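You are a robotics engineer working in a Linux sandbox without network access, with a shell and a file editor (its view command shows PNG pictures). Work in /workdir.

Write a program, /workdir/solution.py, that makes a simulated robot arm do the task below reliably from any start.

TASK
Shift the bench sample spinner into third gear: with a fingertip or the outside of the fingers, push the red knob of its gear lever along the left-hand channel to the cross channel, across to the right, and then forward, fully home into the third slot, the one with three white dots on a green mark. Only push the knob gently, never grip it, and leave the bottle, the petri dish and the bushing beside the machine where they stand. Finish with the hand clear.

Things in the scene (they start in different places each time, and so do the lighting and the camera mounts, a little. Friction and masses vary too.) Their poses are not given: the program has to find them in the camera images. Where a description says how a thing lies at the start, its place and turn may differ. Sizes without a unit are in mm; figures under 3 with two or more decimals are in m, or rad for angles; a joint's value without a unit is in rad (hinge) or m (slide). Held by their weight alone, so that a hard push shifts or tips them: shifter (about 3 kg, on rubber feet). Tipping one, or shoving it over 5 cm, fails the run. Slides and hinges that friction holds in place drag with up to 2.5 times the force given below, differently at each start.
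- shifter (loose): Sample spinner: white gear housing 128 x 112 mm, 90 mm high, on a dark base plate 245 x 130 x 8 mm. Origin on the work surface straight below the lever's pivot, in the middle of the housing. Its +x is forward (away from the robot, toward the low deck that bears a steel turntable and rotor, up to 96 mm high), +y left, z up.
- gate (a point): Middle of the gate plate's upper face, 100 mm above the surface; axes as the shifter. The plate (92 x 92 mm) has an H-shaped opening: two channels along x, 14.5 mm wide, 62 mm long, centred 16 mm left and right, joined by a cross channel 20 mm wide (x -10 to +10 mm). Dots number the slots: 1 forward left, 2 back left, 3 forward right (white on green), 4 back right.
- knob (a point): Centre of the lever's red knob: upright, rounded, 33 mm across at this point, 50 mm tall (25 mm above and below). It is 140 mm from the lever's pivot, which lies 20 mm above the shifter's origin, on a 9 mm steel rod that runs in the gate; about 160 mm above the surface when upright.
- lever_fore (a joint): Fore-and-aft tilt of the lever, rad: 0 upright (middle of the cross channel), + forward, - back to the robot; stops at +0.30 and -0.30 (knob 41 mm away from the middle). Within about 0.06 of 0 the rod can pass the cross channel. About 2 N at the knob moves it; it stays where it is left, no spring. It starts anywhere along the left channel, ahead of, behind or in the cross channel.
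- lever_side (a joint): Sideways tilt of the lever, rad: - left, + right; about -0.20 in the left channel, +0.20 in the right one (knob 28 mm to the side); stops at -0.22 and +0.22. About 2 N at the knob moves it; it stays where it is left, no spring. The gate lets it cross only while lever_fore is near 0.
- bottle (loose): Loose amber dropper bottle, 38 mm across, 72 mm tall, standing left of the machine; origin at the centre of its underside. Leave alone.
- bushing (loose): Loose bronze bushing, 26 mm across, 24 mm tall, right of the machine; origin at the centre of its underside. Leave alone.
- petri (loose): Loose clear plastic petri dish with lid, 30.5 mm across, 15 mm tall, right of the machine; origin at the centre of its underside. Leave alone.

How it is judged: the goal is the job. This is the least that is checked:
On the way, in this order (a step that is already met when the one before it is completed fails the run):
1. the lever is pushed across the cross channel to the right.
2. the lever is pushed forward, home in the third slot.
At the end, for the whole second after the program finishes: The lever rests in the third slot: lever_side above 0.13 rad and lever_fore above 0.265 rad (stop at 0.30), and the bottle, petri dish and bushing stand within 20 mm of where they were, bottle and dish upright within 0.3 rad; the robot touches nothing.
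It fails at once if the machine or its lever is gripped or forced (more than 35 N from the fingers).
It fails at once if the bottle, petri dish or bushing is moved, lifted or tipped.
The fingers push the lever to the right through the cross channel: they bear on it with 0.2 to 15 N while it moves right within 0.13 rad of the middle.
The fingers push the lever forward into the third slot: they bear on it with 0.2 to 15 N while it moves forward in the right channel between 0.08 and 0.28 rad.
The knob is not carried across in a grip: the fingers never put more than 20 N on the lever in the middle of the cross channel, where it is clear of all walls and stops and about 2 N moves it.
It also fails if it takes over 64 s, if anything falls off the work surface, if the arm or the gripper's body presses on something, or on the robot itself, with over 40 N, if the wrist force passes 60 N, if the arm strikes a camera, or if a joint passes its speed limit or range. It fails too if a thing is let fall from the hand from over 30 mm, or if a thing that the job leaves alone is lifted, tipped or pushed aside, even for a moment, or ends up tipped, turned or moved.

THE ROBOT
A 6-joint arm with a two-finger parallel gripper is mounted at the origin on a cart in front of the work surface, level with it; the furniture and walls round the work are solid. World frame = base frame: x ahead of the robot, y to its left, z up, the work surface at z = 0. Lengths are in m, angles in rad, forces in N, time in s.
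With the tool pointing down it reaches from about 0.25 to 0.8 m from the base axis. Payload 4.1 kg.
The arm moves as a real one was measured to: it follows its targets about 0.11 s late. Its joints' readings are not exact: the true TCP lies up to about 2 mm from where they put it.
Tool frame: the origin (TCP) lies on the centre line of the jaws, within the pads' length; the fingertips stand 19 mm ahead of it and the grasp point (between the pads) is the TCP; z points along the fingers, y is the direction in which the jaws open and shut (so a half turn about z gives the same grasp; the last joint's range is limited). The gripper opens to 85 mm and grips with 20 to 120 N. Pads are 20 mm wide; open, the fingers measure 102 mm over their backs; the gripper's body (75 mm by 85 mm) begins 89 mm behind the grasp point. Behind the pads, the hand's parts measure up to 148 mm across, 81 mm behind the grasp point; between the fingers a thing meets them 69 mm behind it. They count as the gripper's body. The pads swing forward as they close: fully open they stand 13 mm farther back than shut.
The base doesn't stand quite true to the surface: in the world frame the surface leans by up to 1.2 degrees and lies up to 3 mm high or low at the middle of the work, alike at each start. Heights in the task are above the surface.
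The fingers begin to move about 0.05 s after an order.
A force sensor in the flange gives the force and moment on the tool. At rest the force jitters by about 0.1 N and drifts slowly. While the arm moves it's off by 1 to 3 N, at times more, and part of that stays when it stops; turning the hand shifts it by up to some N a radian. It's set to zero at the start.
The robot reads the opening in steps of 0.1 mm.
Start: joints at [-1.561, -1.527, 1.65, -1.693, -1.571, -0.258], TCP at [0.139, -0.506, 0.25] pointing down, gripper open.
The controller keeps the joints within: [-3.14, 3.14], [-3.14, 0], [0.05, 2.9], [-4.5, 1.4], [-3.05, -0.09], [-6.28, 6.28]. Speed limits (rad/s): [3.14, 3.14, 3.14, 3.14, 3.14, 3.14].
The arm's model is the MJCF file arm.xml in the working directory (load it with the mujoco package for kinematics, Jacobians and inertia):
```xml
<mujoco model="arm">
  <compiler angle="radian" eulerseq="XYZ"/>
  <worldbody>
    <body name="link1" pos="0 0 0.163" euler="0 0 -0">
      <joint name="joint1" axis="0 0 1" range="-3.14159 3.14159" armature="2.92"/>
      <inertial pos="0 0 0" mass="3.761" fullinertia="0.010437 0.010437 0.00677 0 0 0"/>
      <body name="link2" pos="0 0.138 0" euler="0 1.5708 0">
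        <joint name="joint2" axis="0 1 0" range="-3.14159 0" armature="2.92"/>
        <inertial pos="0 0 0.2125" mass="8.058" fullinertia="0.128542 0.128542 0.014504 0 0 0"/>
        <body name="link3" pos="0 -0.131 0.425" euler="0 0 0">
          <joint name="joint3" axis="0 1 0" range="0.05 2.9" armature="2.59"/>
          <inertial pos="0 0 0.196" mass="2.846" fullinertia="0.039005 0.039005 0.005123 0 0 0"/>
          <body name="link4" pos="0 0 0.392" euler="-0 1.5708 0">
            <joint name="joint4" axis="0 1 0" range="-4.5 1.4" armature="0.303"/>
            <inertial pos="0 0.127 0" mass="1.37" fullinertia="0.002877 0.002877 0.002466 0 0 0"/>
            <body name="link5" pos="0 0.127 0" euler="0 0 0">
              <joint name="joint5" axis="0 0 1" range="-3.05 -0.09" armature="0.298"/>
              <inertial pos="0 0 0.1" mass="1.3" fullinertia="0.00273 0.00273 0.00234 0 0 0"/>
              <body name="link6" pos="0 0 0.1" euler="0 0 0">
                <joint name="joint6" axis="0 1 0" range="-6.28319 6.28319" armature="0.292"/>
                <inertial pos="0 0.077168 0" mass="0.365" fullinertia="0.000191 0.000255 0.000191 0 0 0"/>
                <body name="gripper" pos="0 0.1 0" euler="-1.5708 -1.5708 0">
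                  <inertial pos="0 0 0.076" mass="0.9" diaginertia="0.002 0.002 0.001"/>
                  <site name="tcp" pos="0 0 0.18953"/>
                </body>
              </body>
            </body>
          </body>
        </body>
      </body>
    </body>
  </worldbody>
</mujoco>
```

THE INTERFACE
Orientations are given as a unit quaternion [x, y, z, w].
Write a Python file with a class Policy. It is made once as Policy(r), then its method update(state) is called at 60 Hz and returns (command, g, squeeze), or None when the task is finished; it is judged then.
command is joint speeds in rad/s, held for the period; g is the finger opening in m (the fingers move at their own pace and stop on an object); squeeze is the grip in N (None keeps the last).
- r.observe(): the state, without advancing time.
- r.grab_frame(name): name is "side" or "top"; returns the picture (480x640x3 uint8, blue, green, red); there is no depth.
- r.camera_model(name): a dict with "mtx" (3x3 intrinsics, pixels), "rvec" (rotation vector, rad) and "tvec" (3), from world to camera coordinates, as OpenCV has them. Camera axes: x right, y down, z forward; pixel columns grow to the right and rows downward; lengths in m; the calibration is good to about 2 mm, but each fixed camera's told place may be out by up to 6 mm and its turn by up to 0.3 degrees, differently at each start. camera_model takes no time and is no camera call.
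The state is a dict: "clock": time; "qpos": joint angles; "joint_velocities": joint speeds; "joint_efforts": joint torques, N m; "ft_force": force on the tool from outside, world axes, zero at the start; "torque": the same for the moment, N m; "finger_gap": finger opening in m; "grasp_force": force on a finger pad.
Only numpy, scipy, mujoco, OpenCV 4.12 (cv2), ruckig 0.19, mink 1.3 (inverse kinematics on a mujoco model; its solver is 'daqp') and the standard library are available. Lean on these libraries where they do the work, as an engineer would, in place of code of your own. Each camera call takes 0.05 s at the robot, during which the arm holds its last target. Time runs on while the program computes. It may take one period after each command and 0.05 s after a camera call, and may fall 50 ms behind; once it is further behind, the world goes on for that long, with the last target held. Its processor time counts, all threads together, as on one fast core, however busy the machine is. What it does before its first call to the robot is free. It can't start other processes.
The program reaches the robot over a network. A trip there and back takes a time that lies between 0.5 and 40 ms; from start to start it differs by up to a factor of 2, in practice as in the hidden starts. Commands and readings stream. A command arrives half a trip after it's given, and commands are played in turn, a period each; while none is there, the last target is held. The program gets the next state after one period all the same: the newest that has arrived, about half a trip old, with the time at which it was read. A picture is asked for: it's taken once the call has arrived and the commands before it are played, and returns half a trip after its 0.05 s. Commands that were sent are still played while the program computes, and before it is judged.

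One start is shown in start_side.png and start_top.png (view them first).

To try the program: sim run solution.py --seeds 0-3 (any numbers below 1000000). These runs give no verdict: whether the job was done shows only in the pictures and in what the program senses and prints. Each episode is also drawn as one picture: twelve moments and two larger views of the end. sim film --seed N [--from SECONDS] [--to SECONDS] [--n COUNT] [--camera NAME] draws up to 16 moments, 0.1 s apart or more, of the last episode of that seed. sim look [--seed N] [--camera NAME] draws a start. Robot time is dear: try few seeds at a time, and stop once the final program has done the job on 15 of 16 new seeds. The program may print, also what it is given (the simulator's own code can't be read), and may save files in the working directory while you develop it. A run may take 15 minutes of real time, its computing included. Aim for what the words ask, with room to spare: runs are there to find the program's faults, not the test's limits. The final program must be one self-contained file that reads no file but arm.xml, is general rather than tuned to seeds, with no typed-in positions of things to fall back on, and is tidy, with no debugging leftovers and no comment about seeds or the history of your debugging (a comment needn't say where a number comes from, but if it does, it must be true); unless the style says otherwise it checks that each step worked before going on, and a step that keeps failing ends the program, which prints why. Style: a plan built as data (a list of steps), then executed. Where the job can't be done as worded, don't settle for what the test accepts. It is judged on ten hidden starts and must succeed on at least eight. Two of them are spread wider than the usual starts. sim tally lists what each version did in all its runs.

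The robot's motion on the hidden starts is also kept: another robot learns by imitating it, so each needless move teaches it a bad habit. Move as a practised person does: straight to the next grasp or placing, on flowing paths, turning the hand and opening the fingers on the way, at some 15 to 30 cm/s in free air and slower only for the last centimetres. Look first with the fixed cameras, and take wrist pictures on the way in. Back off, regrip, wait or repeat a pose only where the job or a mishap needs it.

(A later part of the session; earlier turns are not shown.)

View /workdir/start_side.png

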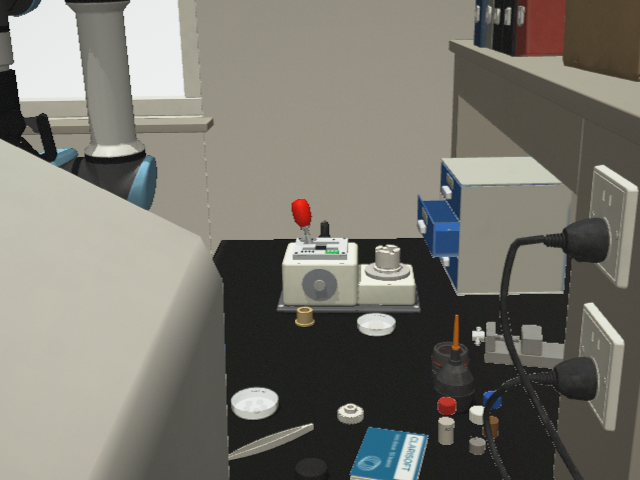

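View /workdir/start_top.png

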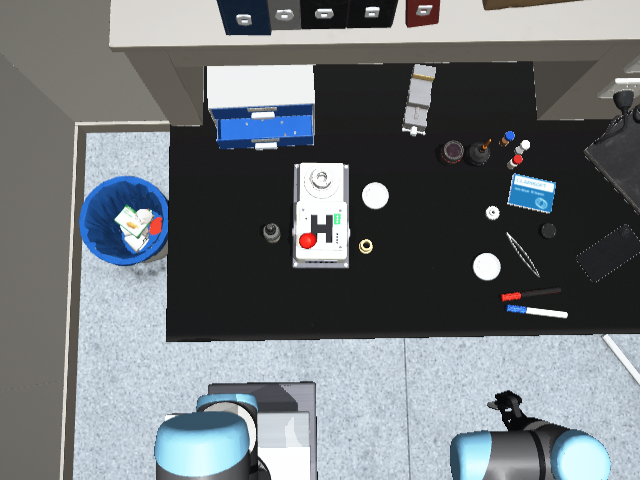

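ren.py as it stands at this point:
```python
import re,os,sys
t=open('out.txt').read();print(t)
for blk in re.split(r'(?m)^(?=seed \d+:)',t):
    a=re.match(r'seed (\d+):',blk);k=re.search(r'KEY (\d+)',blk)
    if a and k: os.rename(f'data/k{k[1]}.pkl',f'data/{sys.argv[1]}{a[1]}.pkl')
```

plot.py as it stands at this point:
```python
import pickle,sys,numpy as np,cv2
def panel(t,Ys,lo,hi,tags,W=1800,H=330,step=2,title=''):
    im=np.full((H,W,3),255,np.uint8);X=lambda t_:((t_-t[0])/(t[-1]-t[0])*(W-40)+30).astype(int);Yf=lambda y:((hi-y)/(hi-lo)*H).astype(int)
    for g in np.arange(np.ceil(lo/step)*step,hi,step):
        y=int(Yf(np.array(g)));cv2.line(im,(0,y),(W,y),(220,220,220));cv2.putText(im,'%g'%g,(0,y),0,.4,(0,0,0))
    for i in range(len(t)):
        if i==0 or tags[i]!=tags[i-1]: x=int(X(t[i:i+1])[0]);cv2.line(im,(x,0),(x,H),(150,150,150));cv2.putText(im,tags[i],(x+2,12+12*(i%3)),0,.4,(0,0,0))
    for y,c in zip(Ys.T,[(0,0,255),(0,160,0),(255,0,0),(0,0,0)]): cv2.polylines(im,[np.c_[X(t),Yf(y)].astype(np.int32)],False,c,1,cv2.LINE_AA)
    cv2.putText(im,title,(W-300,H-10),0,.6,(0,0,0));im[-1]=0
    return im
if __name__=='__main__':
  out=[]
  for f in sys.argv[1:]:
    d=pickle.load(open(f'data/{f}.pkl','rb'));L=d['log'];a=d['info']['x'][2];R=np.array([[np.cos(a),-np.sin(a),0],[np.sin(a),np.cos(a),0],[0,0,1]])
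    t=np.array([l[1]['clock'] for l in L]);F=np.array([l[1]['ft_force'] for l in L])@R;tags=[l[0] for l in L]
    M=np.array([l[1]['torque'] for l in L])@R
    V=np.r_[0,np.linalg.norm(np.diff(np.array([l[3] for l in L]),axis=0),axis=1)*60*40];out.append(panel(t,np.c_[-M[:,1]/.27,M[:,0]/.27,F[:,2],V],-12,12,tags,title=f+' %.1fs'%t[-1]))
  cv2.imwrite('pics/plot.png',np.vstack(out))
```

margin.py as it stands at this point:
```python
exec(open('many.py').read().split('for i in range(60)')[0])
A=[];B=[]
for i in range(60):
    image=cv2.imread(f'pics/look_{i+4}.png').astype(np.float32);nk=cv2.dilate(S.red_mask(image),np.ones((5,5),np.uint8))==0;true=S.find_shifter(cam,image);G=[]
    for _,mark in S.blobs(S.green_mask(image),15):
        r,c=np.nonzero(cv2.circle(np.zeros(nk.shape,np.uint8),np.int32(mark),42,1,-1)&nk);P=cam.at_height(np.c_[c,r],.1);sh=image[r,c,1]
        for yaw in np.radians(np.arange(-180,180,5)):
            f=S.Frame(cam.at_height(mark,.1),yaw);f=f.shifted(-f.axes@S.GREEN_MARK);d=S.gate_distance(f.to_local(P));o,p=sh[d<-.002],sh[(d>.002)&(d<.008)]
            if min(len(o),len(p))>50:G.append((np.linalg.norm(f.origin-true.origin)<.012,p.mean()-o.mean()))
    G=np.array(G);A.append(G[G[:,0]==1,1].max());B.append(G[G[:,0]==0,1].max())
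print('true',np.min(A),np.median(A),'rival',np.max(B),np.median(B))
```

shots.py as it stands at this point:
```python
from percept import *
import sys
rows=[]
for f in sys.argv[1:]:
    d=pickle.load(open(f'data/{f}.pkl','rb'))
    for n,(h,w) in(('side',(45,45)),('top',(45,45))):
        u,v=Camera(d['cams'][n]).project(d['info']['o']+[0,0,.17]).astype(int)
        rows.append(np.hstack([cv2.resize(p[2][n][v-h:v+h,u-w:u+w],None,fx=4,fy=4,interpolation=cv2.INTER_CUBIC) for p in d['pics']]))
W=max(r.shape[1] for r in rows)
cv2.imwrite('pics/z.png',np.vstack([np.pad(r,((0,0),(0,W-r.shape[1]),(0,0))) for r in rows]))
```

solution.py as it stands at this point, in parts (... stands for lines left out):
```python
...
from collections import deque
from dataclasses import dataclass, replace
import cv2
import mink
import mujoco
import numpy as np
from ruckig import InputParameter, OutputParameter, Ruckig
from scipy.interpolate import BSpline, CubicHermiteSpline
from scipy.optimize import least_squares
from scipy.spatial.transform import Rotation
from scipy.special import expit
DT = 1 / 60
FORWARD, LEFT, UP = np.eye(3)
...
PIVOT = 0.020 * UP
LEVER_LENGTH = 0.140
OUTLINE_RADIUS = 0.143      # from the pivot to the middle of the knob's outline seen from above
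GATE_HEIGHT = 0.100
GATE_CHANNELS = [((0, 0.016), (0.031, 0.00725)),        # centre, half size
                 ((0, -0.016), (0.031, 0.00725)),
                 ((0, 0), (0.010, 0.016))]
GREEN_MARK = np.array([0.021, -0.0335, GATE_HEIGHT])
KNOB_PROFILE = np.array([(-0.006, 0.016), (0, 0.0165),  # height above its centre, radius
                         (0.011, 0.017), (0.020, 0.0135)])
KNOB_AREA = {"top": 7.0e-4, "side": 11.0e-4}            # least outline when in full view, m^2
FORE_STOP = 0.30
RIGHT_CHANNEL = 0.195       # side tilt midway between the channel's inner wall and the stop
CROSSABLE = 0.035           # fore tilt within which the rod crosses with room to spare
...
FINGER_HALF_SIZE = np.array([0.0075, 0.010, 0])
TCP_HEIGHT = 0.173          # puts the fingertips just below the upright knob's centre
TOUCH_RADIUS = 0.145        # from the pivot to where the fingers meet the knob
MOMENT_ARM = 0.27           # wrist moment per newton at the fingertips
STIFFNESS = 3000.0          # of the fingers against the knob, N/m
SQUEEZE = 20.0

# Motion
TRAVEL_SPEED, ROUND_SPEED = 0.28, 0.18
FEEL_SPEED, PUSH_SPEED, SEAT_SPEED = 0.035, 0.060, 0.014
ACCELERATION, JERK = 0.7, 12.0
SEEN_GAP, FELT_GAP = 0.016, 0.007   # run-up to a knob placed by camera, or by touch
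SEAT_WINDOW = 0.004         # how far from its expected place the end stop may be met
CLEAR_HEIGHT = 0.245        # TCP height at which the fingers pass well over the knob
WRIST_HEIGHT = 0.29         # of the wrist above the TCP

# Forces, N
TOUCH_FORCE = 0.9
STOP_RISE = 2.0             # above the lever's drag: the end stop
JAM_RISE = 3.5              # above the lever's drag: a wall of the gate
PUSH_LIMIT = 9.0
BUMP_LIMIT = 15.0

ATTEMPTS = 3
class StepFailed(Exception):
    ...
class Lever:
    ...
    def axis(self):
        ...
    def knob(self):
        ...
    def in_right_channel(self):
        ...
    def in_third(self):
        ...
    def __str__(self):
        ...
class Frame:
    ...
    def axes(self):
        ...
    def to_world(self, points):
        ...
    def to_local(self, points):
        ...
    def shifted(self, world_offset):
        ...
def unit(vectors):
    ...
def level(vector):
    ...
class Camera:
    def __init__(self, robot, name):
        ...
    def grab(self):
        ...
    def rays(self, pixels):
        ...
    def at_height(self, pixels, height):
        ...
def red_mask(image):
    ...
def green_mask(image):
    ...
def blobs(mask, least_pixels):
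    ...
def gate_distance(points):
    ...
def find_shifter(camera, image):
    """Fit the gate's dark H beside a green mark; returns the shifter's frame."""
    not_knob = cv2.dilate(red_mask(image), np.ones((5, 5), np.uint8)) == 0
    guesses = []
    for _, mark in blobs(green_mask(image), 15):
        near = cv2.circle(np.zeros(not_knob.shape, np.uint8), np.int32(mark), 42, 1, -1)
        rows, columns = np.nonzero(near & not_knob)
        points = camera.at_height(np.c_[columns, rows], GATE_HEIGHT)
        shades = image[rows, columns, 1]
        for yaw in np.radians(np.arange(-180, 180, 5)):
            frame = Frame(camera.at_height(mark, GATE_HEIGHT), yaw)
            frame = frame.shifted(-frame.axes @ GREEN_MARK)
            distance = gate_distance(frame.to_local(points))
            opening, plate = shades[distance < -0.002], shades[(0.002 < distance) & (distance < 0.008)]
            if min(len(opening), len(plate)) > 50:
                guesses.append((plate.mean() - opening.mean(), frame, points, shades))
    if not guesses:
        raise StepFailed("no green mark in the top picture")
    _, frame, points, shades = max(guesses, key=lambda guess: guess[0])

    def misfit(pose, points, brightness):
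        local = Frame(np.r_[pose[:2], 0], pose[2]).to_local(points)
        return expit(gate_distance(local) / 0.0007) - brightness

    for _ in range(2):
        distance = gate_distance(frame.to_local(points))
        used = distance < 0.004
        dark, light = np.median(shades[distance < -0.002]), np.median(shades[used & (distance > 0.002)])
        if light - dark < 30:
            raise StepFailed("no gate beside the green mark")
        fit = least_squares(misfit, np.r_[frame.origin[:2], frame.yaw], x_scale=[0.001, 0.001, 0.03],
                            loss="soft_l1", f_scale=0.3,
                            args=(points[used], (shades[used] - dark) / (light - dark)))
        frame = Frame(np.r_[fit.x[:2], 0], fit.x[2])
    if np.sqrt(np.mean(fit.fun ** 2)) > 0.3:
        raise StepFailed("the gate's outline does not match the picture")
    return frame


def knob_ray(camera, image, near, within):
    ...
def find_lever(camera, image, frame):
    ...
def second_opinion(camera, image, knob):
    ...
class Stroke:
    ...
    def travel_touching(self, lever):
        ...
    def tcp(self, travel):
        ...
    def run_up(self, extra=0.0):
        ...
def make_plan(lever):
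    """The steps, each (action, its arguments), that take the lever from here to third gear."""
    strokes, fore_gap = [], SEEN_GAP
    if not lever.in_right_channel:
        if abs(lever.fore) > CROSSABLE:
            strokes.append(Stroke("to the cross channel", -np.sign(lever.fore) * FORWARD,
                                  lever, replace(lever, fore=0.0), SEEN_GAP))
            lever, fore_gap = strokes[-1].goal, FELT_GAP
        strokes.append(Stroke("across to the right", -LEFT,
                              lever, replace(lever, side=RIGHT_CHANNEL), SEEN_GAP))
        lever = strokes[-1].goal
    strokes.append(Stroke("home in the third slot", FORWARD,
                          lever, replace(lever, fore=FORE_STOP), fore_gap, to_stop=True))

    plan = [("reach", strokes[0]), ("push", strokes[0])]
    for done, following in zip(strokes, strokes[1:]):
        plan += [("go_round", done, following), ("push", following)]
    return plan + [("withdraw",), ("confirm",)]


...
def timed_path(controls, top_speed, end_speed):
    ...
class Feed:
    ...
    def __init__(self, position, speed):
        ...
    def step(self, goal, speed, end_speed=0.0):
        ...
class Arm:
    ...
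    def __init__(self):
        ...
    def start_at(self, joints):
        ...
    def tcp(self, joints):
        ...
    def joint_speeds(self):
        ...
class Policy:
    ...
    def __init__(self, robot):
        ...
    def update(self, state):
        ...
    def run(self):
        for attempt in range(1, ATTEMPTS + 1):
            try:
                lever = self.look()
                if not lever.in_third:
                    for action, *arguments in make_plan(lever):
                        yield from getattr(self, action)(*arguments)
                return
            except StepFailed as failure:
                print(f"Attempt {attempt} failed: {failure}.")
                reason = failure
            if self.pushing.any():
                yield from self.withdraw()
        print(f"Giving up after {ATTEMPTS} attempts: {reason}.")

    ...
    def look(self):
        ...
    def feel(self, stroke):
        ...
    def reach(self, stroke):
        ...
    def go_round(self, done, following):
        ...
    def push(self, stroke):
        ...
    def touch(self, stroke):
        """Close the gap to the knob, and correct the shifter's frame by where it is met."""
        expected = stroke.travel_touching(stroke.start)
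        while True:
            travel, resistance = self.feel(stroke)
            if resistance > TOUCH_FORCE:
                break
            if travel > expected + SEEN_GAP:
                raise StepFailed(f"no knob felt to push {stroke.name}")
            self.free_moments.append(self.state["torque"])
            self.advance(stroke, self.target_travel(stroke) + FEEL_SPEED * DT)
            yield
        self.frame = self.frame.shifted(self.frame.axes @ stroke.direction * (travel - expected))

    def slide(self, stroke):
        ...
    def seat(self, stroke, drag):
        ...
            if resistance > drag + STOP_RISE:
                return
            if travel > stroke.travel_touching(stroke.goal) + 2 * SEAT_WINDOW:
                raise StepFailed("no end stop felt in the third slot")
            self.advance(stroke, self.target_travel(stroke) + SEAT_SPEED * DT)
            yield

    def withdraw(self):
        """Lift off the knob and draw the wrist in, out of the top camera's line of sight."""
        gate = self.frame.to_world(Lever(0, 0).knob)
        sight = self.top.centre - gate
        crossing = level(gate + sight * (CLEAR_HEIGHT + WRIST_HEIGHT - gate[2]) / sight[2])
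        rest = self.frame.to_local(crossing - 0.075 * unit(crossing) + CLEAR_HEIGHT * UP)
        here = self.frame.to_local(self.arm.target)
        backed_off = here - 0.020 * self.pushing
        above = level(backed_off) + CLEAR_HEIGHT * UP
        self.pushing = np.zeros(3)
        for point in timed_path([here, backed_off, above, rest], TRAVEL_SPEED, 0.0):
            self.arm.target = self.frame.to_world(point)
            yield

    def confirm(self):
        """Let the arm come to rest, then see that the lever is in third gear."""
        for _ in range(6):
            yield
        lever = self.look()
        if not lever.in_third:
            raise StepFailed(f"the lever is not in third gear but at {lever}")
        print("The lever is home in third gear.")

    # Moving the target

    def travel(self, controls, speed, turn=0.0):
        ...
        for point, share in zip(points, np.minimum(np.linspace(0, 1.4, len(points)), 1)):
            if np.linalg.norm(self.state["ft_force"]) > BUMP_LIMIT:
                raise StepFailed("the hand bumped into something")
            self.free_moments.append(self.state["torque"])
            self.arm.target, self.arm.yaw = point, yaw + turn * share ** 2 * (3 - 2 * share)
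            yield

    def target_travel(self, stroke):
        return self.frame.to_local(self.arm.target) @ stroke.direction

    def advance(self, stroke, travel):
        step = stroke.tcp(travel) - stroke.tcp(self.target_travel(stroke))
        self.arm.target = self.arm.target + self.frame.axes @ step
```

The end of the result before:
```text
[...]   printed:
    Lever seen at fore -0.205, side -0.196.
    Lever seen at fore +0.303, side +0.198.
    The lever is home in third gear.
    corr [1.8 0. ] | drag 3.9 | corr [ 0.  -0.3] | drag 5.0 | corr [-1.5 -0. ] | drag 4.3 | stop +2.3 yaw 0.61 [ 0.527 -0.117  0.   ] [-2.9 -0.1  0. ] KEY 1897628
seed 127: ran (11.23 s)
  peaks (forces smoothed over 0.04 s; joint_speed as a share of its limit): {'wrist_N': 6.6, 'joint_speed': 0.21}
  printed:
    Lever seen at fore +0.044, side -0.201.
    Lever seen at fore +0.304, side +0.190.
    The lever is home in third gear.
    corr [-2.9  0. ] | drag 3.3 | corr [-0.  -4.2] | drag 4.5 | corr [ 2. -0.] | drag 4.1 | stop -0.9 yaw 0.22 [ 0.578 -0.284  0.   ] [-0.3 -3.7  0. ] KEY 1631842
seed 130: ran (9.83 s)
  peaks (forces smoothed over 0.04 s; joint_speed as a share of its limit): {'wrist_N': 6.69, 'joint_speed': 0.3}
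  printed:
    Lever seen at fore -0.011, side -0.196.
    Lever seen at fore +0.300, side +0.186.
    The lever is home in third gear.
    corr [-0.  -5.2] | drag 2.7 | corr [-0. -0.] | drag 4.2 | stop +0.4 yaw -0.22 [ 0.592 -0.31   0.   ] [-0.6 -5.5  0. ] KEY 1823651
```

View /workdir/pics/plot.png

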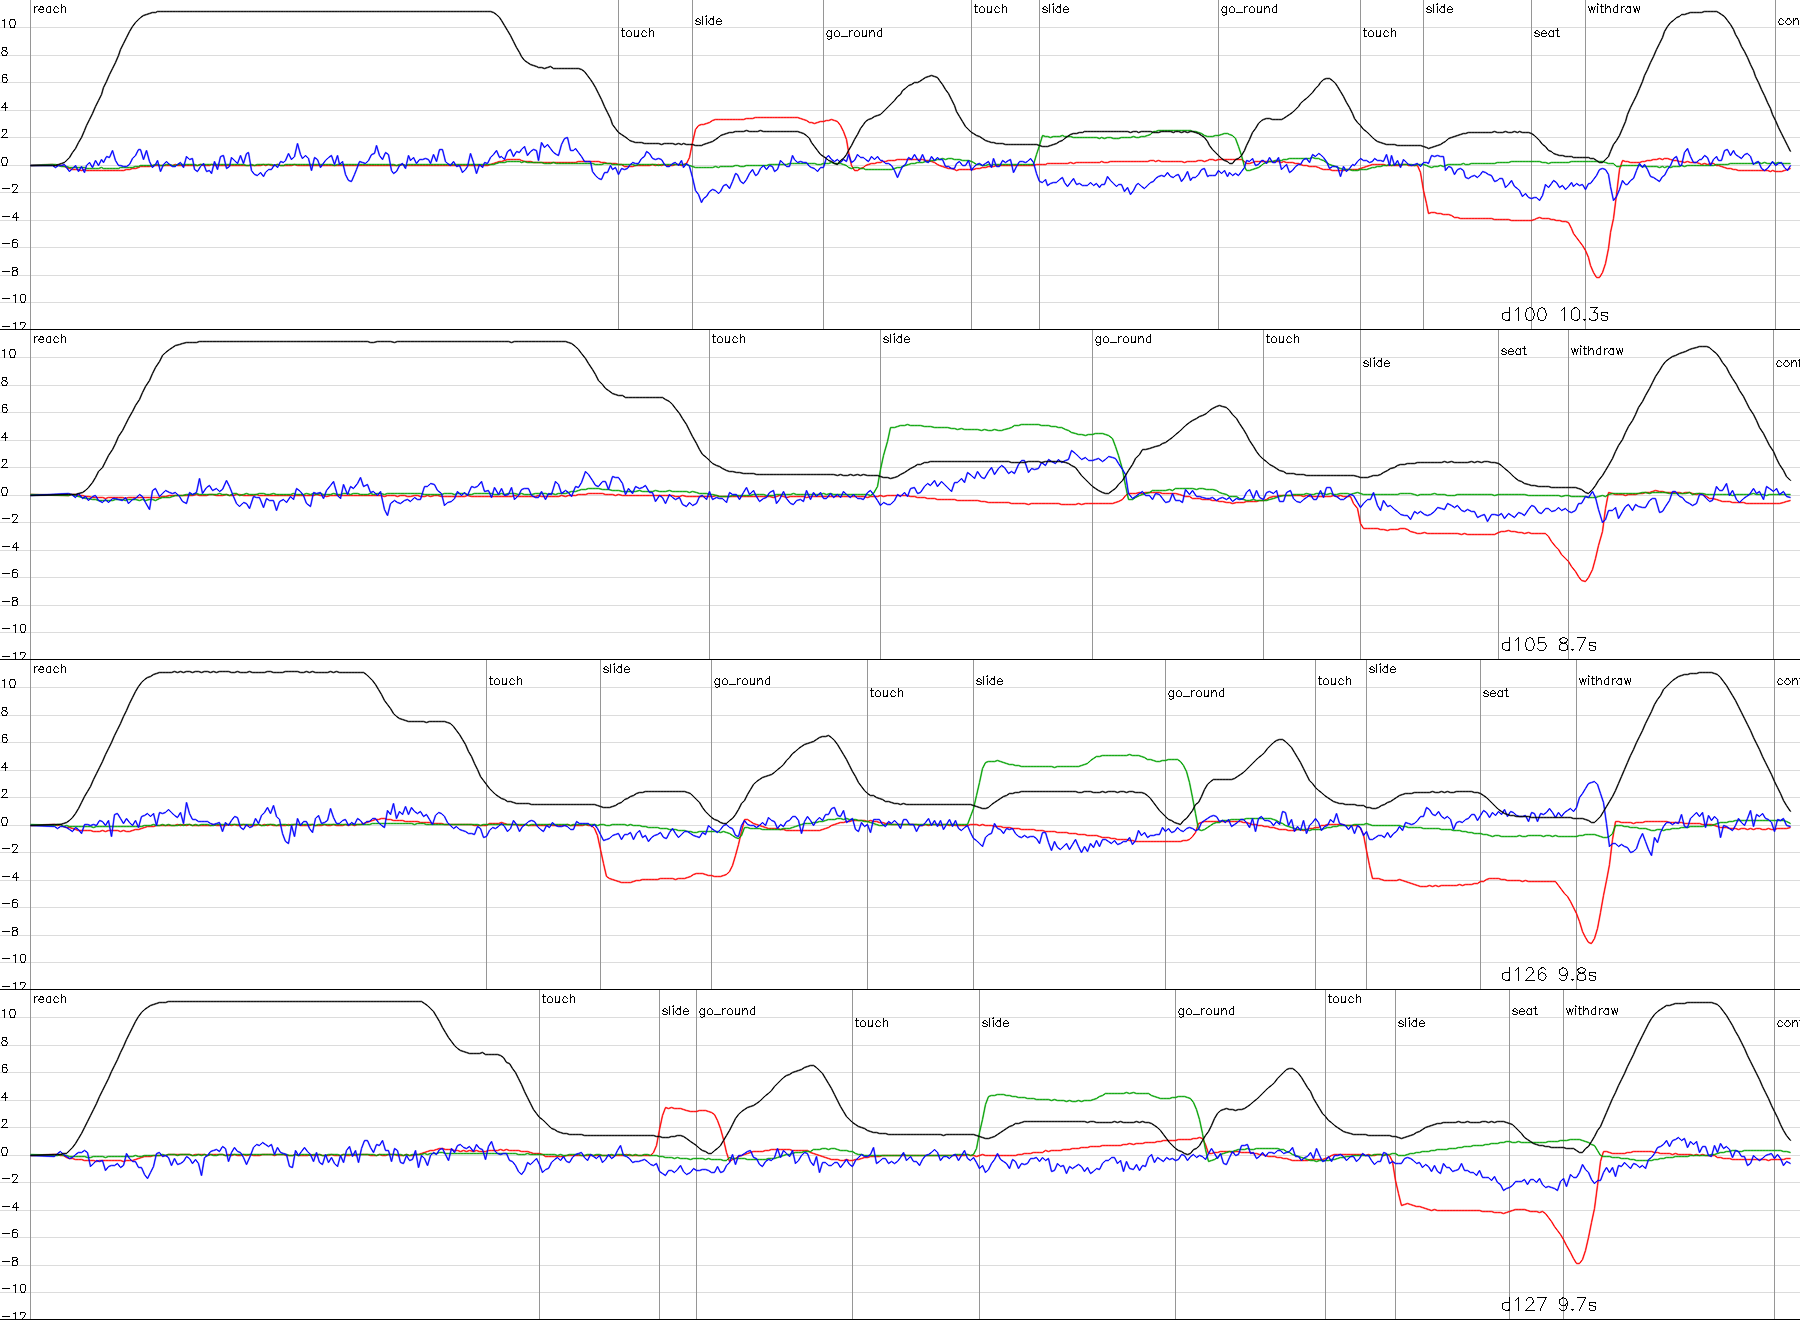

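```bash
cd /workdir; sed -i 's/p.mean()-o.mean()))/p.mean()-o.mean()-p.std()-o.std()))/' margin.py; python margin.py; python - <<'E'
s=open('solution.py').read()
def R(a,b):
    global s
    assert s.count(a)==1,a
    s=s.replace(a,b)
R('''                guesses.append((plate.mean() - opening.mean(), frame, points, shades))
''','''                contrast = plate.mean() - plate.std() - opening.mean() - opening.std()
                guesses.append((contrast, frame, points, shades))
''')
R('''            if self.pushing.any():
''','''            if self.pushing.any():
                yield from self.recoil()
''')
R('''    def withdraw(self):''','''    def recoil(self):
        """Take back the target's lead over the lagging arm, so that it presses no harder."""
        lead = self.arm.target - self.arm.tcp(self.state["qpos"])
        periods = int(np.linalg.norm(lead) / (TRAVEL_SPEED * DT)) + 1
        for _ in range(periods):
            self.arm.target = self.arm.target - lead / periods
            yield

    def withdraw(self):''')
R('travel > expected + SEEN_GAP:','travel > expected + 1.5 * SEEN_GAP:')
open('solution.py','w').write(s)
E
cat solution.py tail.py > dev.py
cat dev.py > f1.py; cat >> f1.py <<'E'
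_fl=find_lever;_n=[0]
def find_lever(*a):
    l=_fl(*a);_n[0]+=1
    return replace(l,fore=0.0) if _n[0]==1 else l
E
cat dev.py > f2.py; cat >> f2.py <<'E'
def second_opinion(*a): return 2*np.array([0.006,0.006,0])
E
sim run f1.py --seeds 3 > out.txt; python ren.py f; sim run f2.py --seeds 1 > out.txt; python ren.py f;  python plot.py f3 f1
```

View /workdir/pics/plot.png

```text
true 92.43379 151.12785 rival -16.937098 -26.092655
seed 3: ran (13.62 s, 0.12 s of it while the program computed)
  peaks (forces smoothed over 0.04 s; joint_speed as a share of its limit): {'wrist_N': 9.79, 'joint_speed': 0.22}
  printed:
    Lever seen at fore +0.000, side -0.203.
    Attempt 1 failed: the lever jammed 55 mm short of across to the right.
    Lever seen at fore -0.111, side -0.169.
    Lever seen at fore +0.309, side +0.204.
    The lever is home in third gear.
    corr [0. 3.] | corr [ 5.8 -0. ] | drag 2.8 | corr [0.  0.3] | drag 4.6 | corr [-1.2  0. ] | drag 3.0 | stop +2.1 yaw 0.21 [ 0.436 -0.309  0.   ] [-1.7  3.1  0. ] KEY 1689410
seed 3 drawn, picture: /workdir/pics/film_25_3.png
1 run

seed 1: ran (11.65 s)
  peaks (forces smoothed over 0.04 s; joint_speed as a share of its limit): {'wrist_N': 4.7, 'joint_speed': 0.28}
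  printed:
    Lever seen at fore -0.198, side -0.195.
    Lever seen at fore +0.304, side +0.188.
    The lever is home in third gear.
    corr [-4. -0.] | drag 1.9 | corr [ -0.  -12.9] | drag 4.2 | corr [-0.9 -0. ] | drag 2.2 | stop +0.9 yaw 0.20 [0.466 0.004 0.   ] [ 3.7 -7.7  0. ] KEY 1710839
seed 1 drawn, picture: /workdir/pics/film_26_1.png
1 run
```

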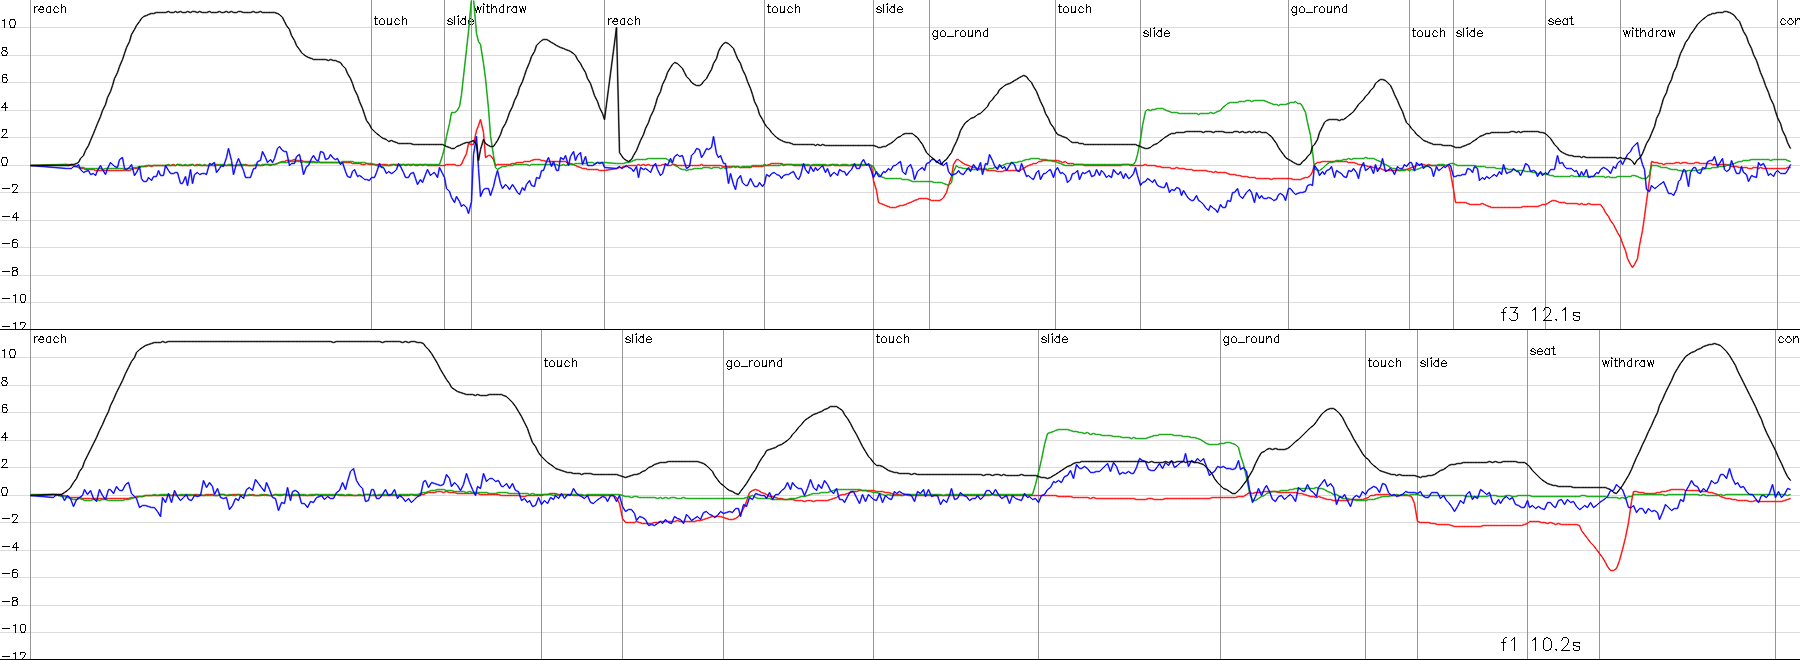

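```bash
cd /workdir; python - <<'E'
s=open('solution.py').read()
def R(a,b):
    global s
    assert s.count(a)==1,a
    s=s.replace(a,b)
R('''WRIST_HEIGHT = 0.29         # of the wrist above the TCP
''','''WRIST_HEIGHT = 0.29         # of the wrist above the TCP
SHOW_THIRD = 0.075          # how far the wrist stands back to show the top camera the third slot
SHOW_ALL = 0.135            # the same, to show it the knob wherever it is
''')
R('[("withdraw",), ','[("withdraw", SHOW_THIRD), ')
R('yield from self.withdraw()','yield from self.withdraw(SHOW_ALL)')
R('def withdraw(self):','def withdraw(self, distance):')
R('crossing - 0.075 *','crossing - distance *')
R('''        gate = self.frame.to_world(Lever(0, 0).knob)
        sight = self.top.centre - gate
        crossing = level(gate + sight * (CLEAR_HEIGHT + WRIST_HEIGHT - gate[2]) / sight[2])
''','''        middle = self.frame.to_world(Lever(0, 0).knob)
        sight = self.top.centre - middle
        crossing = level(middle + sight * (CLEAR_HEIGHT + WRIST_HEIGHT - middle[2]) / sight[2])
''')
R('''            yield

    def confirm(self):
        """Let the arm come to rest, then see that the lever is in third gear."""
        for _ in range(6):
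            yield
        lever''','''            yield
        yield from self.settle()

    def confirm(self):
        """See that the lever is in third gear."""
        yield
        lever''')
R('''    def target_travel(self''','''    def settle(self):
        """Let the arm catch up with its target."""
        for _ in range(round(ARM_LAG / DT)):
            yield

    def target_travel(self''')
R('ACCELERATION, JERK = 0.7, 12.0\n','ACCELERATION, JERK = 0.7, 12.0\nARM_LAG = 0.11\n')
open('solution.py','w').write(s)
E
sim run solution.py --seeds 2000-2007
```

```text
seed 2000: ran (10.87 s)
  peaks (forces smoothed over 0.04 s; joint_speed as a share of its limit): {'wrist_N': 5.33, 'joint_speed': 0.29}
  printed:
    Lever seen at fore -0.075, side -0.199.
    Lever seen at fore +0.303, side +0.191.
    The lever is home in third gear.
seed 2001: ran (9.38 s)
  peaks (forces smoothed over 0.04 s; joint_speed as a share of its limit): {'wrist_N': 6.12, 'joint_speed': 0.22}
  printed:
    Lever seen at fore -0.015, side -0.192.
    Lever seen at fore +0.307, side +0.190.
    The lever is home in third gear.
seed 2002: ran (9.76 s)
  peaks (forces smoothed over 0.04 s; joint_speed as a share of its limit): {'wrist_N': 4.32, 'joint_speed': 0.29}
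  printed:
    Lever seen at fore -0.020, side -0.195.
    Lever seen at fore +0.302, side +0.191.
    The lever is home in third gear.
seed 2003: ran (11.3 s)
  peaks (forces smoothed over 0.04 s; joint_speed as a share of its limit): {'wrist_N': 5.41, 'joint_speed': 0.25}
  printed:
    Lever seen at fore -0.263, side -0.198.
    Lever seen at fore +0.304, side +0.200.
    The lever is home in third gear.
seed 2004: ran (11.07 s)
  peaks (forces smoothed over 0.04 s; joint_speed as a share of its limit): {'wrist_N': 7.69, 'joint_speed': 0.26}
  printed:
    Lever seen at fore -0.106, side -0.196.
    Lever seen at fore +0.308, side +0.201.
    The lever is home in third gear.
seed 2005: ran (10.9 s)
  peaks (forces smoothed over 0.04 s; joint_speed as a share of its limit): {'wrist_N': 6.66, 'joint_speed': 0.23}
  printed:
    Lever seen at fore -0.162, side -0.193.
    Lever seen at fore +0.308, side +0.194.
    The lever is home in third gear.
seed 2006: ran (11.7 s)
  peaks (forces smoothed over 0.04 s; joint_speed as a share of its limit): {'wrist_N': 5.66, 'joint_speed': 0.25}
  printed:
    Lever seen at fore +0.220, side -0.196.
    Lever seen at fore +0.301, side +0.196.
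    The lever is home in third gear.
seed 2007: ran (11.22 s)
  peaks (forces smoothed over 0.04 s; joint_speed as a share of its limit): {'wrist_N': 5.99, 'joint_speed': 0.22}
  printed:
    Lever seen at fore +0.142, side -0.198.
    Lever seen at fore +0.304, side +0.192.
    The lever is home in third gear.
seed 2000 drawn, picture: /workdir/pics/film_34_2000.png
seed 2001 drawn, picture: /workdir/pics/film_34_2001.png
seed 2002 drawn, picture: /workdir/pics/film_34_2002.png
seed 2003 drawn, picture: /workdir/pics/film_34_2003.png
seed 2004 drawn, picture: /workdir/pics/film_34_2004.png
seed 2005 drawn, picture: /workdir/pics/film_34_2005.png
seed 2006 drawn, picture: /workdir/pics/film_34_2006.png
seed 2007 drawn, picture: /workdir/pics/film_34_2007.png
8 run
```

```bash
cd /workdir; sim run solution.py --seeds 2008-2015 | grep -v drawn; ls pics/film_*_20*; md5sum solution.py
```

View /workdir/pics/film_34_2006.png

```text
seed 2008: ran (9.96 s)
  peaks (forces smoothed over 0.04 s; joint_speed as a share of its limit): {'wrist_N': 8.01, 'joint_speed': 0.31}
  printed:
    Lever seen at fore +0.020, side -0.197.
    Lever seen at fore +0.303, side +0.189.
    The lever is home in third gear.
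seed 2009: ran (11.44 s)
  peaks (forces smoothed over 0.04 s; joint_speed as a share of its limit): {'wrist_N': 9.1, 'joint_speed': 0.29}
  printed:
    Lever seen at fore -0.230, side -0.199.
    Lever seen at fore +0.308, side +0.193.
    The lever is home in third gear.
seed 2010: ran (11.0 s)
  peaks (forces smoothed over 0.04 s; joint_speed as a share of its limit): {'wrist_N': 4.88, 'joint_speed': 0.29}
  printed:
    Lever seen at fore +0.183, side -0.197.
    Lever seen at fore +0.305, side +0.189.
    The lever is home in third gear.
seed 2011: ran (11.07 s)
  peaks (forces smoothed over 0.04 s; joint_speed as a share of its limit): {'wrist_N': 7.43, 'joint_speed': 0.39}
  printed:
    Lever seen at fore +0.225, side -0.196.
    Lever seen at fore +0.302, side +0.195.
    The lever is home in third gear.
seed 2012: ran (11.2 s, 0.06 s of it while the program computed)
  peaks (forces smoothed over 0.04 s; joint_speed as a share of its limit): {'wrist_N': 9.17, 'joint_speed': 0.29}
  printed:
    Lever seen at fore -0.252, side -0.202.
    Lever seen at fore +0.312, side +0.197.
    The lever is home in third gear.
seed 2013: ran (11.0 s, 0.07 s of it while the program computed)
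  peaks (forces smoothed over 0.04 s; joint_speed as a share of its limit): {'wrist_N': 7.69, 'joint_speed': 0.23}
  printed:
    Lever seen at fore +0.039, side -0.195.
    Lever seen at fore +0.300, side +0.190.
    The lever is home in third gear.
seed 2014: ran (10.47 s)
  peaks (forces smoothed over 0.04 s; joint_speed as a share of its limit): {'wrist_N': 5.85, 'joint_speed': 0.26}
  printed:
    Lever seen at fore -0.084, side -0.195.
    Lever seen at fore +0.307, side +0.199.
    The lever is home in third gear.
seed 2015: ran (11.68 s)
  peaks (forces smoothed over 0.04 s; joint_speed as a share of its limit): {'wrist_N': 6.35, 'joint_speed': 0.22}
  printed:
    Lever seen at fore +0.261, side -0.196.
    Lever seen at fore +0.303, side +0.194.
    The lever is home in third gear.
8 run
pics/film_34_2000.png
pics/film_34_2001.png
pics/film_34_2002.png
pics/film_34_2003.png
pics/film_34_2004.png
pics/film_34_2005.png
pics/film_34_2006.png
pics/film_34_2007.png
pics/film_42_2008.png
pics/film_42_2009.png
pics/film_42_2010.png
pics/film_42_2011.png
pics/film_42_2012.png
pics/film_42_2013.png
pics/film_42_2014.png
pics/film_42_2015.png
1538d0312be30cd175135caea3fc694c  solution.py
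```

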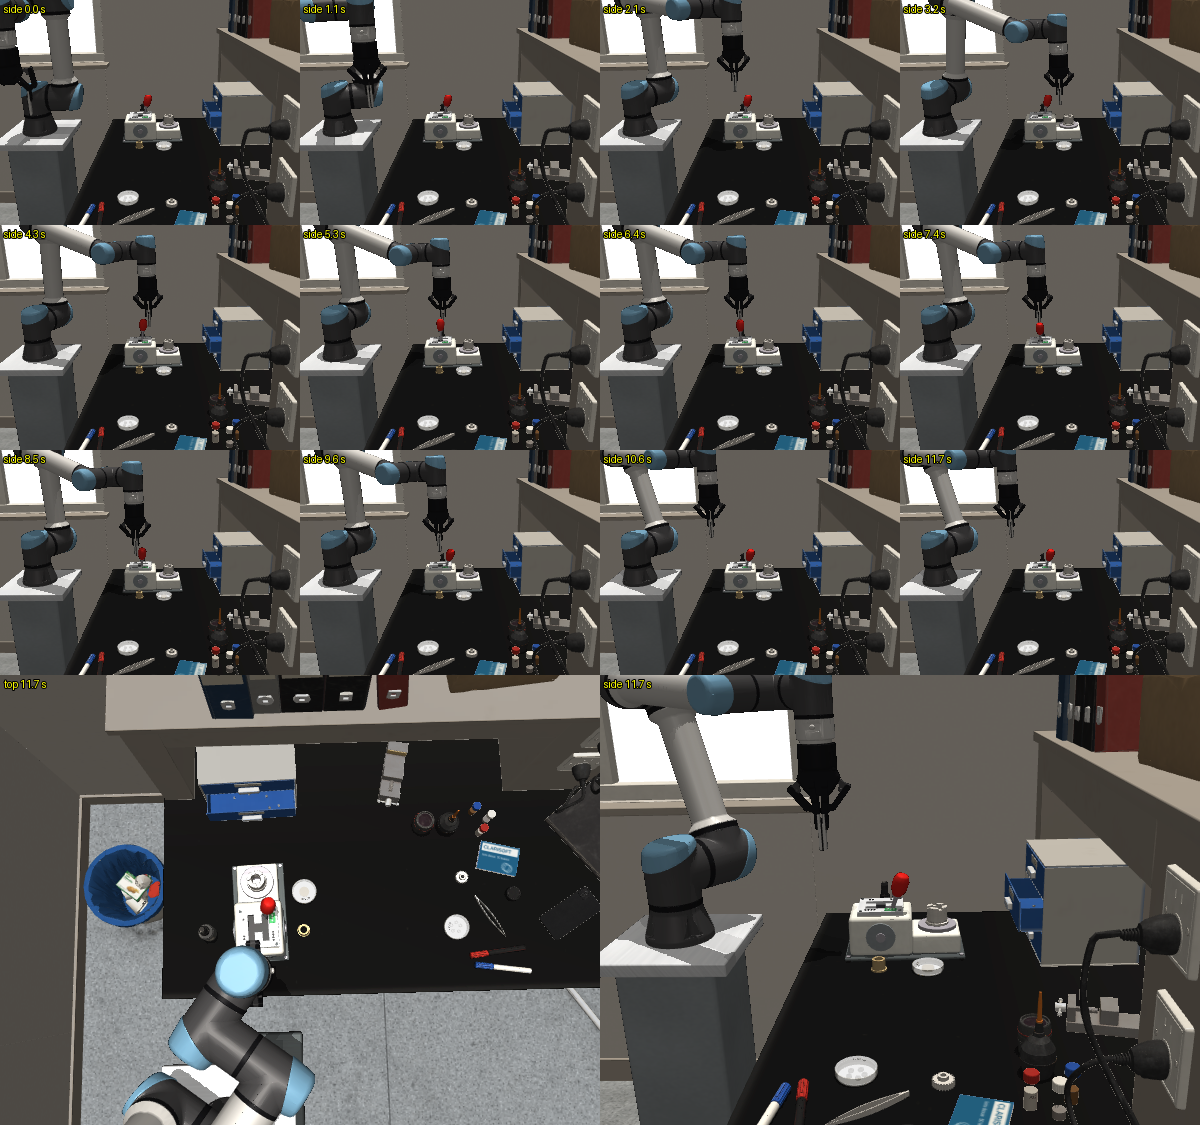

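```bash
cd /workdir; python - <<'E'
import cv2,glob,numpy as np
T=[]
for f in sorted(glob.glob('pics/film_*_20??.png'),key=lambda f:f[-8:]):
    im=cv2.imread(f);top=im[675+120:675+340,170:420]
    a=im[85:185,90:215].astype(int);b=im[450+85:450+185,990:1115].astype(int)
    d=cv2.resize(np.clip(abs(a-b)*2+a*.3,0,255).astype(np.uint8),(200,160),interpolation=cv2.INTER_NEAREST)
    T.append(np.hstack([top,np.pad(d,((0,60),(0,0),(0,0)))]))
cv2.imwrite('pics/z.png',np.vstack([np.hstack(T[i:i+4]) for i in range(0,16,4)]))
E
sim tally; sed -n '/^class Policy/,$p' solution.py
```

View /workdir/pics/z.png

```text
version 1, cap.py: 2 runs, on seeds 0-1; peak wrist force 0 N, highest fall 0 mm, largest shift of a thing to be left alone 0 mm
version 2, cap.py: 10 runs, on seeds 2-11; peak wrist force 0 N, highest fall 0 mm, largest shift of a thing to be left alone 0 mm
version 3, exp1.py: 2 runs, on seeds 1-2; peak wrist force 19 N, highest fall 0 mm, largest shift of a thing to be left alone 0 mm
version 4, dev.py: 4 runs, on seeds 0-3; peak wrist force 7 N, highest fall 0 mm, largest shift of a thing to be left alone 0 mm
version 5, dev.py: 6 runs, on seeds 100,105,109,126-127,130; peak wrist force 8 N, highest fall 0 mm, largest shift of a thing to be left alone 0 mm
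version 6, f1.py: 1 runs, on seeds 3; peak wrist force 10 N, highest fall 0 mm, largest shift of a thing to be left alone 0 mm
version 7, f2.py: 1 runs, on seeds 1; peak wrist force 5 N, highest fall 0 mm, largest shift of a thing to be left alone 0 mm
version 8, solution.py as it stands: 16 runs, on seeds 2000-2015; peak wrist force 9 N, highest fall 0 mm, largest shift of a thing to be left alone 0 mm
class Policy:
    """Each action is a generator that sets the arm's target and yields once a period."""

    def __init__(self, robot):
        self.arm = Arm()
        self.top, self.side = Camera(robot, "top"), Camera(robot, "side")
        self.state = robot.observe()
        self.arm.start_at(self.state["qpos"])
        self.seen = None                        # the shifter's frame as the top camera has it
        self.frame = None                       # the same as the arm has it, refined by touch
        self.pushing = np.zeros(3)              # the direction of the push last begun
        self.free_moments = deque(maxlen=50)    # the latest wrist moments read in free air
        self.job = self.run()

    def update(self, state):
        self.state = state
        try:
            next(self.job)
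        except StopIteration:
            return None
        return self.arm.joint_speeds(), 0.0, SQUEEZE

    def run(self):
        for attempt in range(1, ATTEMPTS + 1):
            try:
                lever = self.look()
                if not lever.in_third:
                    for action, *arguments in make_plan(lever):
                        yield from getattr(self, action)(*arguments)
                return
            except StepFailed as failure:
                print(f"Attempt {attempt} failed: {failure}.")
                reason = failure
            if self.pushing.any():
                yield from self.recoil()
                yield from self.withdraw(SHOW_ALL)
        print(f"Giving up after {ATTEMPTS} attempts: {reason}.")

    # Sensing

    def look(self):
        """Read the lever's tilt; the first look also places the shifter."""
        image = self.top.grab()
        if self.frame is None:
            self.seen = find_shifter(self.top, image)
        lever = find_lever(self.top, image, self.seen)
        if self.frame is None:
            shift = second_opinion(self.side, self.side.grab(), self.seen.to_world(lever.knob))
            self.frame = self.seen.shifted(shift / 2)
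        print(f"Lever seen at {lever}.")
        return lever

    def feel(self, stroke):
        """The fingertips' travel along the stroke and the force that resists them.

        The force comes from the wrist moment, which is much steadier than the force reading.
        """
        moment = self.state["torque"] - np.median(self.free_moments, axis=0)
        force = np.cross(UP, moment) / MOMENT_ARM
        resistance = -force @ self.frame.axes @ stroke.direction
        travel = self.frame.to_local(self.arm.tcp(self.state["qpos"])) @ stroke.direction
        return travel - resistance / STIFFNESS, resistance

    # Actions

    def reach(self, stroke):
        """Fly to the first run-up, shutting the fingers and squaring them to the gate."""
        self.pushing = stroke.direction
        here, lead_in = self.frame.to_local(self.arm.target), stroke.run_up(0.016)
        above = level(lead_in) + CLEAR_HEIGHT * UP
        on_the_way = above + min(0.11, np.linalg.norm(here - above) / 2) * unit(here - above)
        turn = (self.frame.yaw - self.arm.yaw + np.pi / 2) % np.pi - np.pi / 2
        yield from self.travel([here, on_the_way, above, lead_in, stroke.run_up()], TRAVEL_SPEED, turn)
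        if self.state["finger_gap"] > 0.004:
            raise StepFailed("the fingers did not shut")

    def go_round(self, done, following):
        """Loop round the knob from the end of one stroke to the run-up of the next."""
        here, lead_in = self.frame.to_local(self.arm.target), following.run_up(0.012)
        backed_off = here - 0.020 * done.direction
        corner = backed_off + (0.8 * (lead_in - backed_off) @ following.direction) * following.direction
        yield from self.travel([here, backed_off, corner, lead_in, following.run_up()], ROUND_SPEED)

    def push(self, stroke):
        """Feel for the knob, slide it to the stroke's goal and, if due, seat it on its stop."""
        self.pushing = stroke.direction
        yield from self.touch(stroke)
        drag = yield from self.slide(stroke)
        if stroke.to_stop:
            yield from self.seat(stroke, drag)

    def touch(self, stroke):
        """Close the gap to the knob, and correct the shifter's frame by where it is met."""
        expected = stroke.travel_touching(stroke.start)
        while True:
            travel, resistance = self.feel(stroke)
            if resistance > TOUCH_FORCE:
                break
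            if travel > expected + 1.5 * SEEN_GAP:
                raise StepFailed(f"no knob felt to push {stroke.name}")
            self.free_moments.append(self.state["torque"])
            self.advance(stroke, self.target_travel(stroke) + FEEL_SPEED * DT)
            yield
        self.frame = self.frame.shifted(self.frame.axes @ stroke.direction * (travel - expected))

    def slide(self, stroke):
        """Move the knob along, watching that it neither jams nor is lost; returns its drag."""
        start, goal = stroke.travel_touching(stroke.start), stroke.travel_touching(stroke.goal)
        end_speed = 0.0
        if stroke.to_stop:
            goal, end_speed = goal - SEAT_WINDOW / 2, SEAT_SPEED
        feed = Feed(self.target_travel(stroke), FEEL_SPEED)
        drags = deque(maxlen=20)
        while True:
            travel, resistance = self.feel(stroke)
            if travel > start + 0.001:
                drags.append(resistance)
            drag = np.median(drags) if drags else resistance
            if resistance > min(drag + JAM_RISE, PUSH_LIMIT):
                raise StepFailed(f"the lever jammed {1000 * (goal - travel):.0f} mm short of {stroke.name}")
            if drag < TOUCH_FORCE / 2:
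                raise StepFailed(f"the fingers lost the knob while pushing it {stroke.name}")
            aim = goal + drag / STIFFNESS
            if travel > goal - 0.001 or (stroke.to_stop and feed.position > aim - 0.0005):
                return drag
            self.advance(stroke, feed.step(aim, PUSH_SPEED, end_speed))
            yield

    def seat(self, stroke, drag):
        """Creep on until the end stop pushes back."""
        while True:
            travel, resistance = self.feel(stroke)
            if resistance > drag + STOP_RISE:
                return
            if travel > stroke.travel_touching(stroke.goal) + 2 * SEAT_WINDOW:
                raise StepFailed("no end stop felt in the third slot")
            self.advance(stroke, self.target_travel(stroke) + SEAT_SPEED * DT)
            yield

    def recoil(self):
        """Take back the target's lead over the lagging arm, so that it presses no harder."""
        lead = self.arm.target - self.arm.tcp(self.state["qpos"])
        periods = int(np.linalg.norm(lead) / (TRAVEL_SPEED * DT)) + 1
        for _ in range(periods):
            self.arm.target = self.arm.target - lead / periods
            yield

    def withdraw(self, distance):
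        """Lift off the knob and draw the wrist in, out of the top camera's line of sight."""
        middle = self.frame.to_world(Lever(0, 0).knob)
        sight = self.top.centre - middle
        crossing = level(middle + sight * (CLEAR_HEIGHT + WRIST_HEIGHT - middle[2]) / sight[2])
        rest = self.frame.to_local(crossing - distance * unit(crossing) + CLEAR_HEIGHT * UP)
        here = self.frame.to_local(self.arm.target)
        backed_off = here - 0.020 * self.pushing
        above = level(backed_off) + CLEAR_HEIGHT * UP
        self.pushing = np.zeros(3)
        for point in timed_path([here, backed_off, above, rest], TRAVEL_SPEED, 0.0):
            self.arm.target = self.frame.to_world(point)
            yield
        yield from self.settle()

    def confirm(self):
        """See that the lever is in third gear."""
        yield
        lever = self.look()
        if not lever.in_third:
            raise StepFailed(f"the lever is not in third gear but at {lever}")
        print("The lever is home in third gear.")

    # Moving the target

    def travel(self, controls, speed, turn=0.0):
        """Follow a spline through free air, ending at the speed for feeling."""
        points, yaw = self.frame.to_world(timed_path(controls, speed, FEEL_SPEED)), self.arm.yaw
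        for point, share in zip(points, np.minimum(np.linspace(0, 1.4, len(points)), 1)):
            if np.linalg.norm(self.state["ft_force"]) > BUMP_LIMIT:
                raise StepFailed("the hand bumped into something")
            self.free_moments.append(self.state["torque"])
            self.arm.target, self.arm.yaw = point, yaw + turn * share ** 2 * (3 - 2 * share)
            yield

    def settle(self):
        """Let the arm catch up with its target."""
        for _ in range(round(ARM_LAG / DT)):
            yield

    def target_travel(self, stroke):
        return self.frame.to_local(self.arm.target) @ stroke.direction

    def advance(self, stroke, travel):
        step = stroke.tcp(travel) - stroke.tcp(self.target_travel(stroke))
        self.arm.target = self.arm.target + self.frame.axes @ step
```

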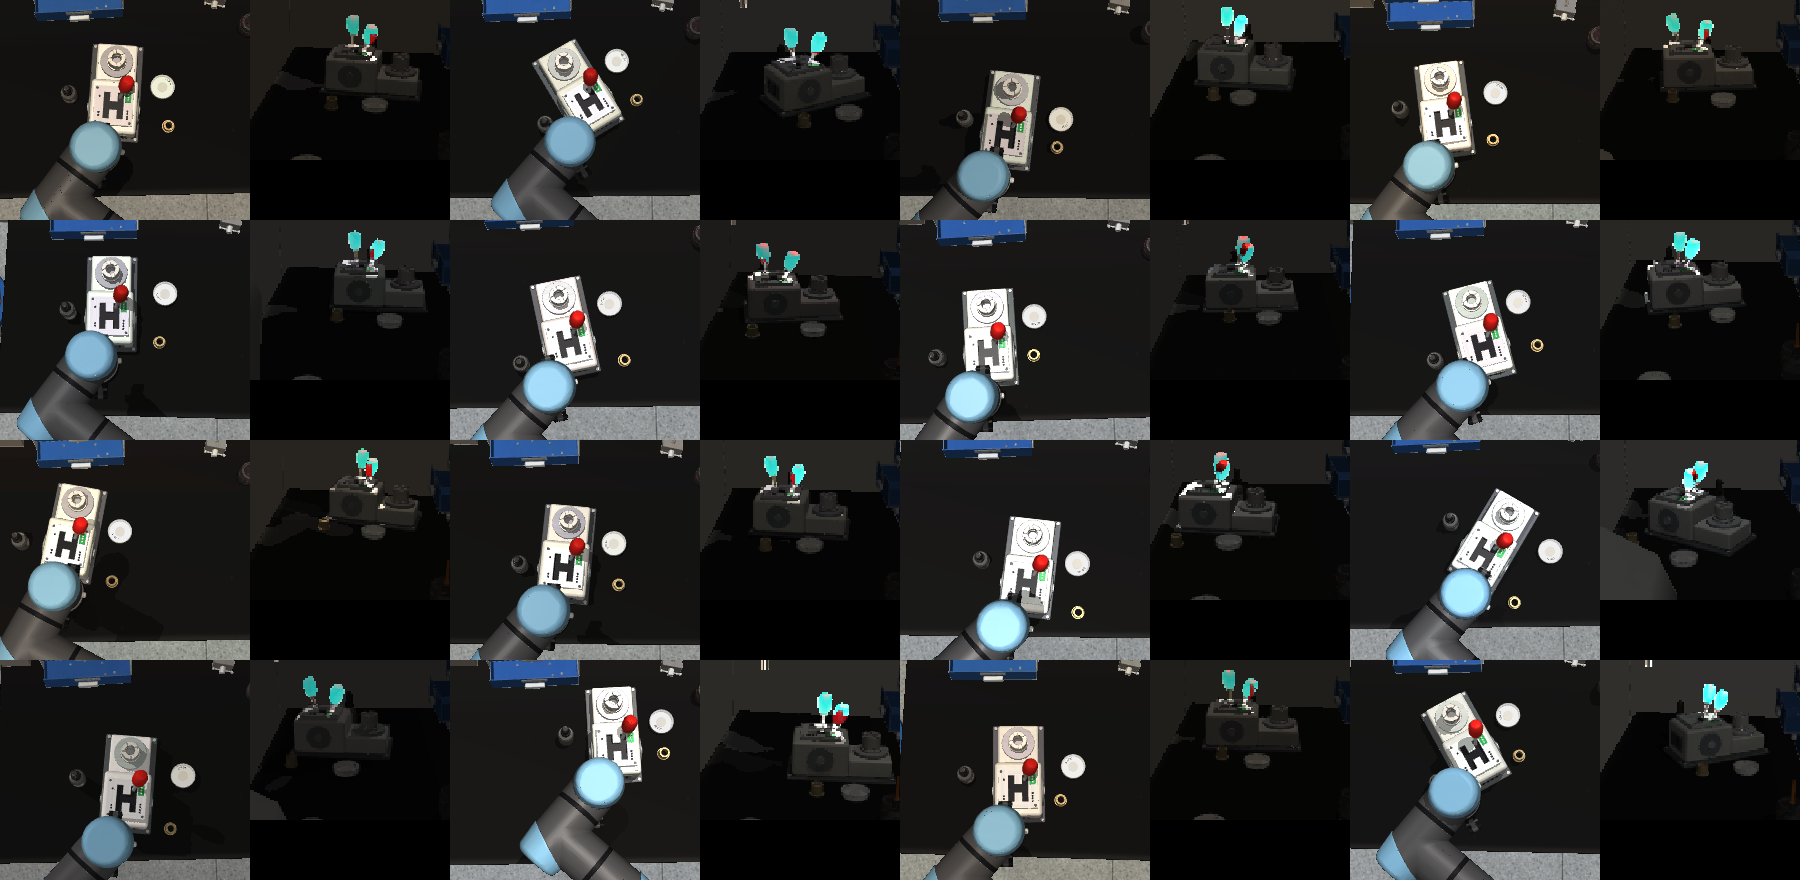

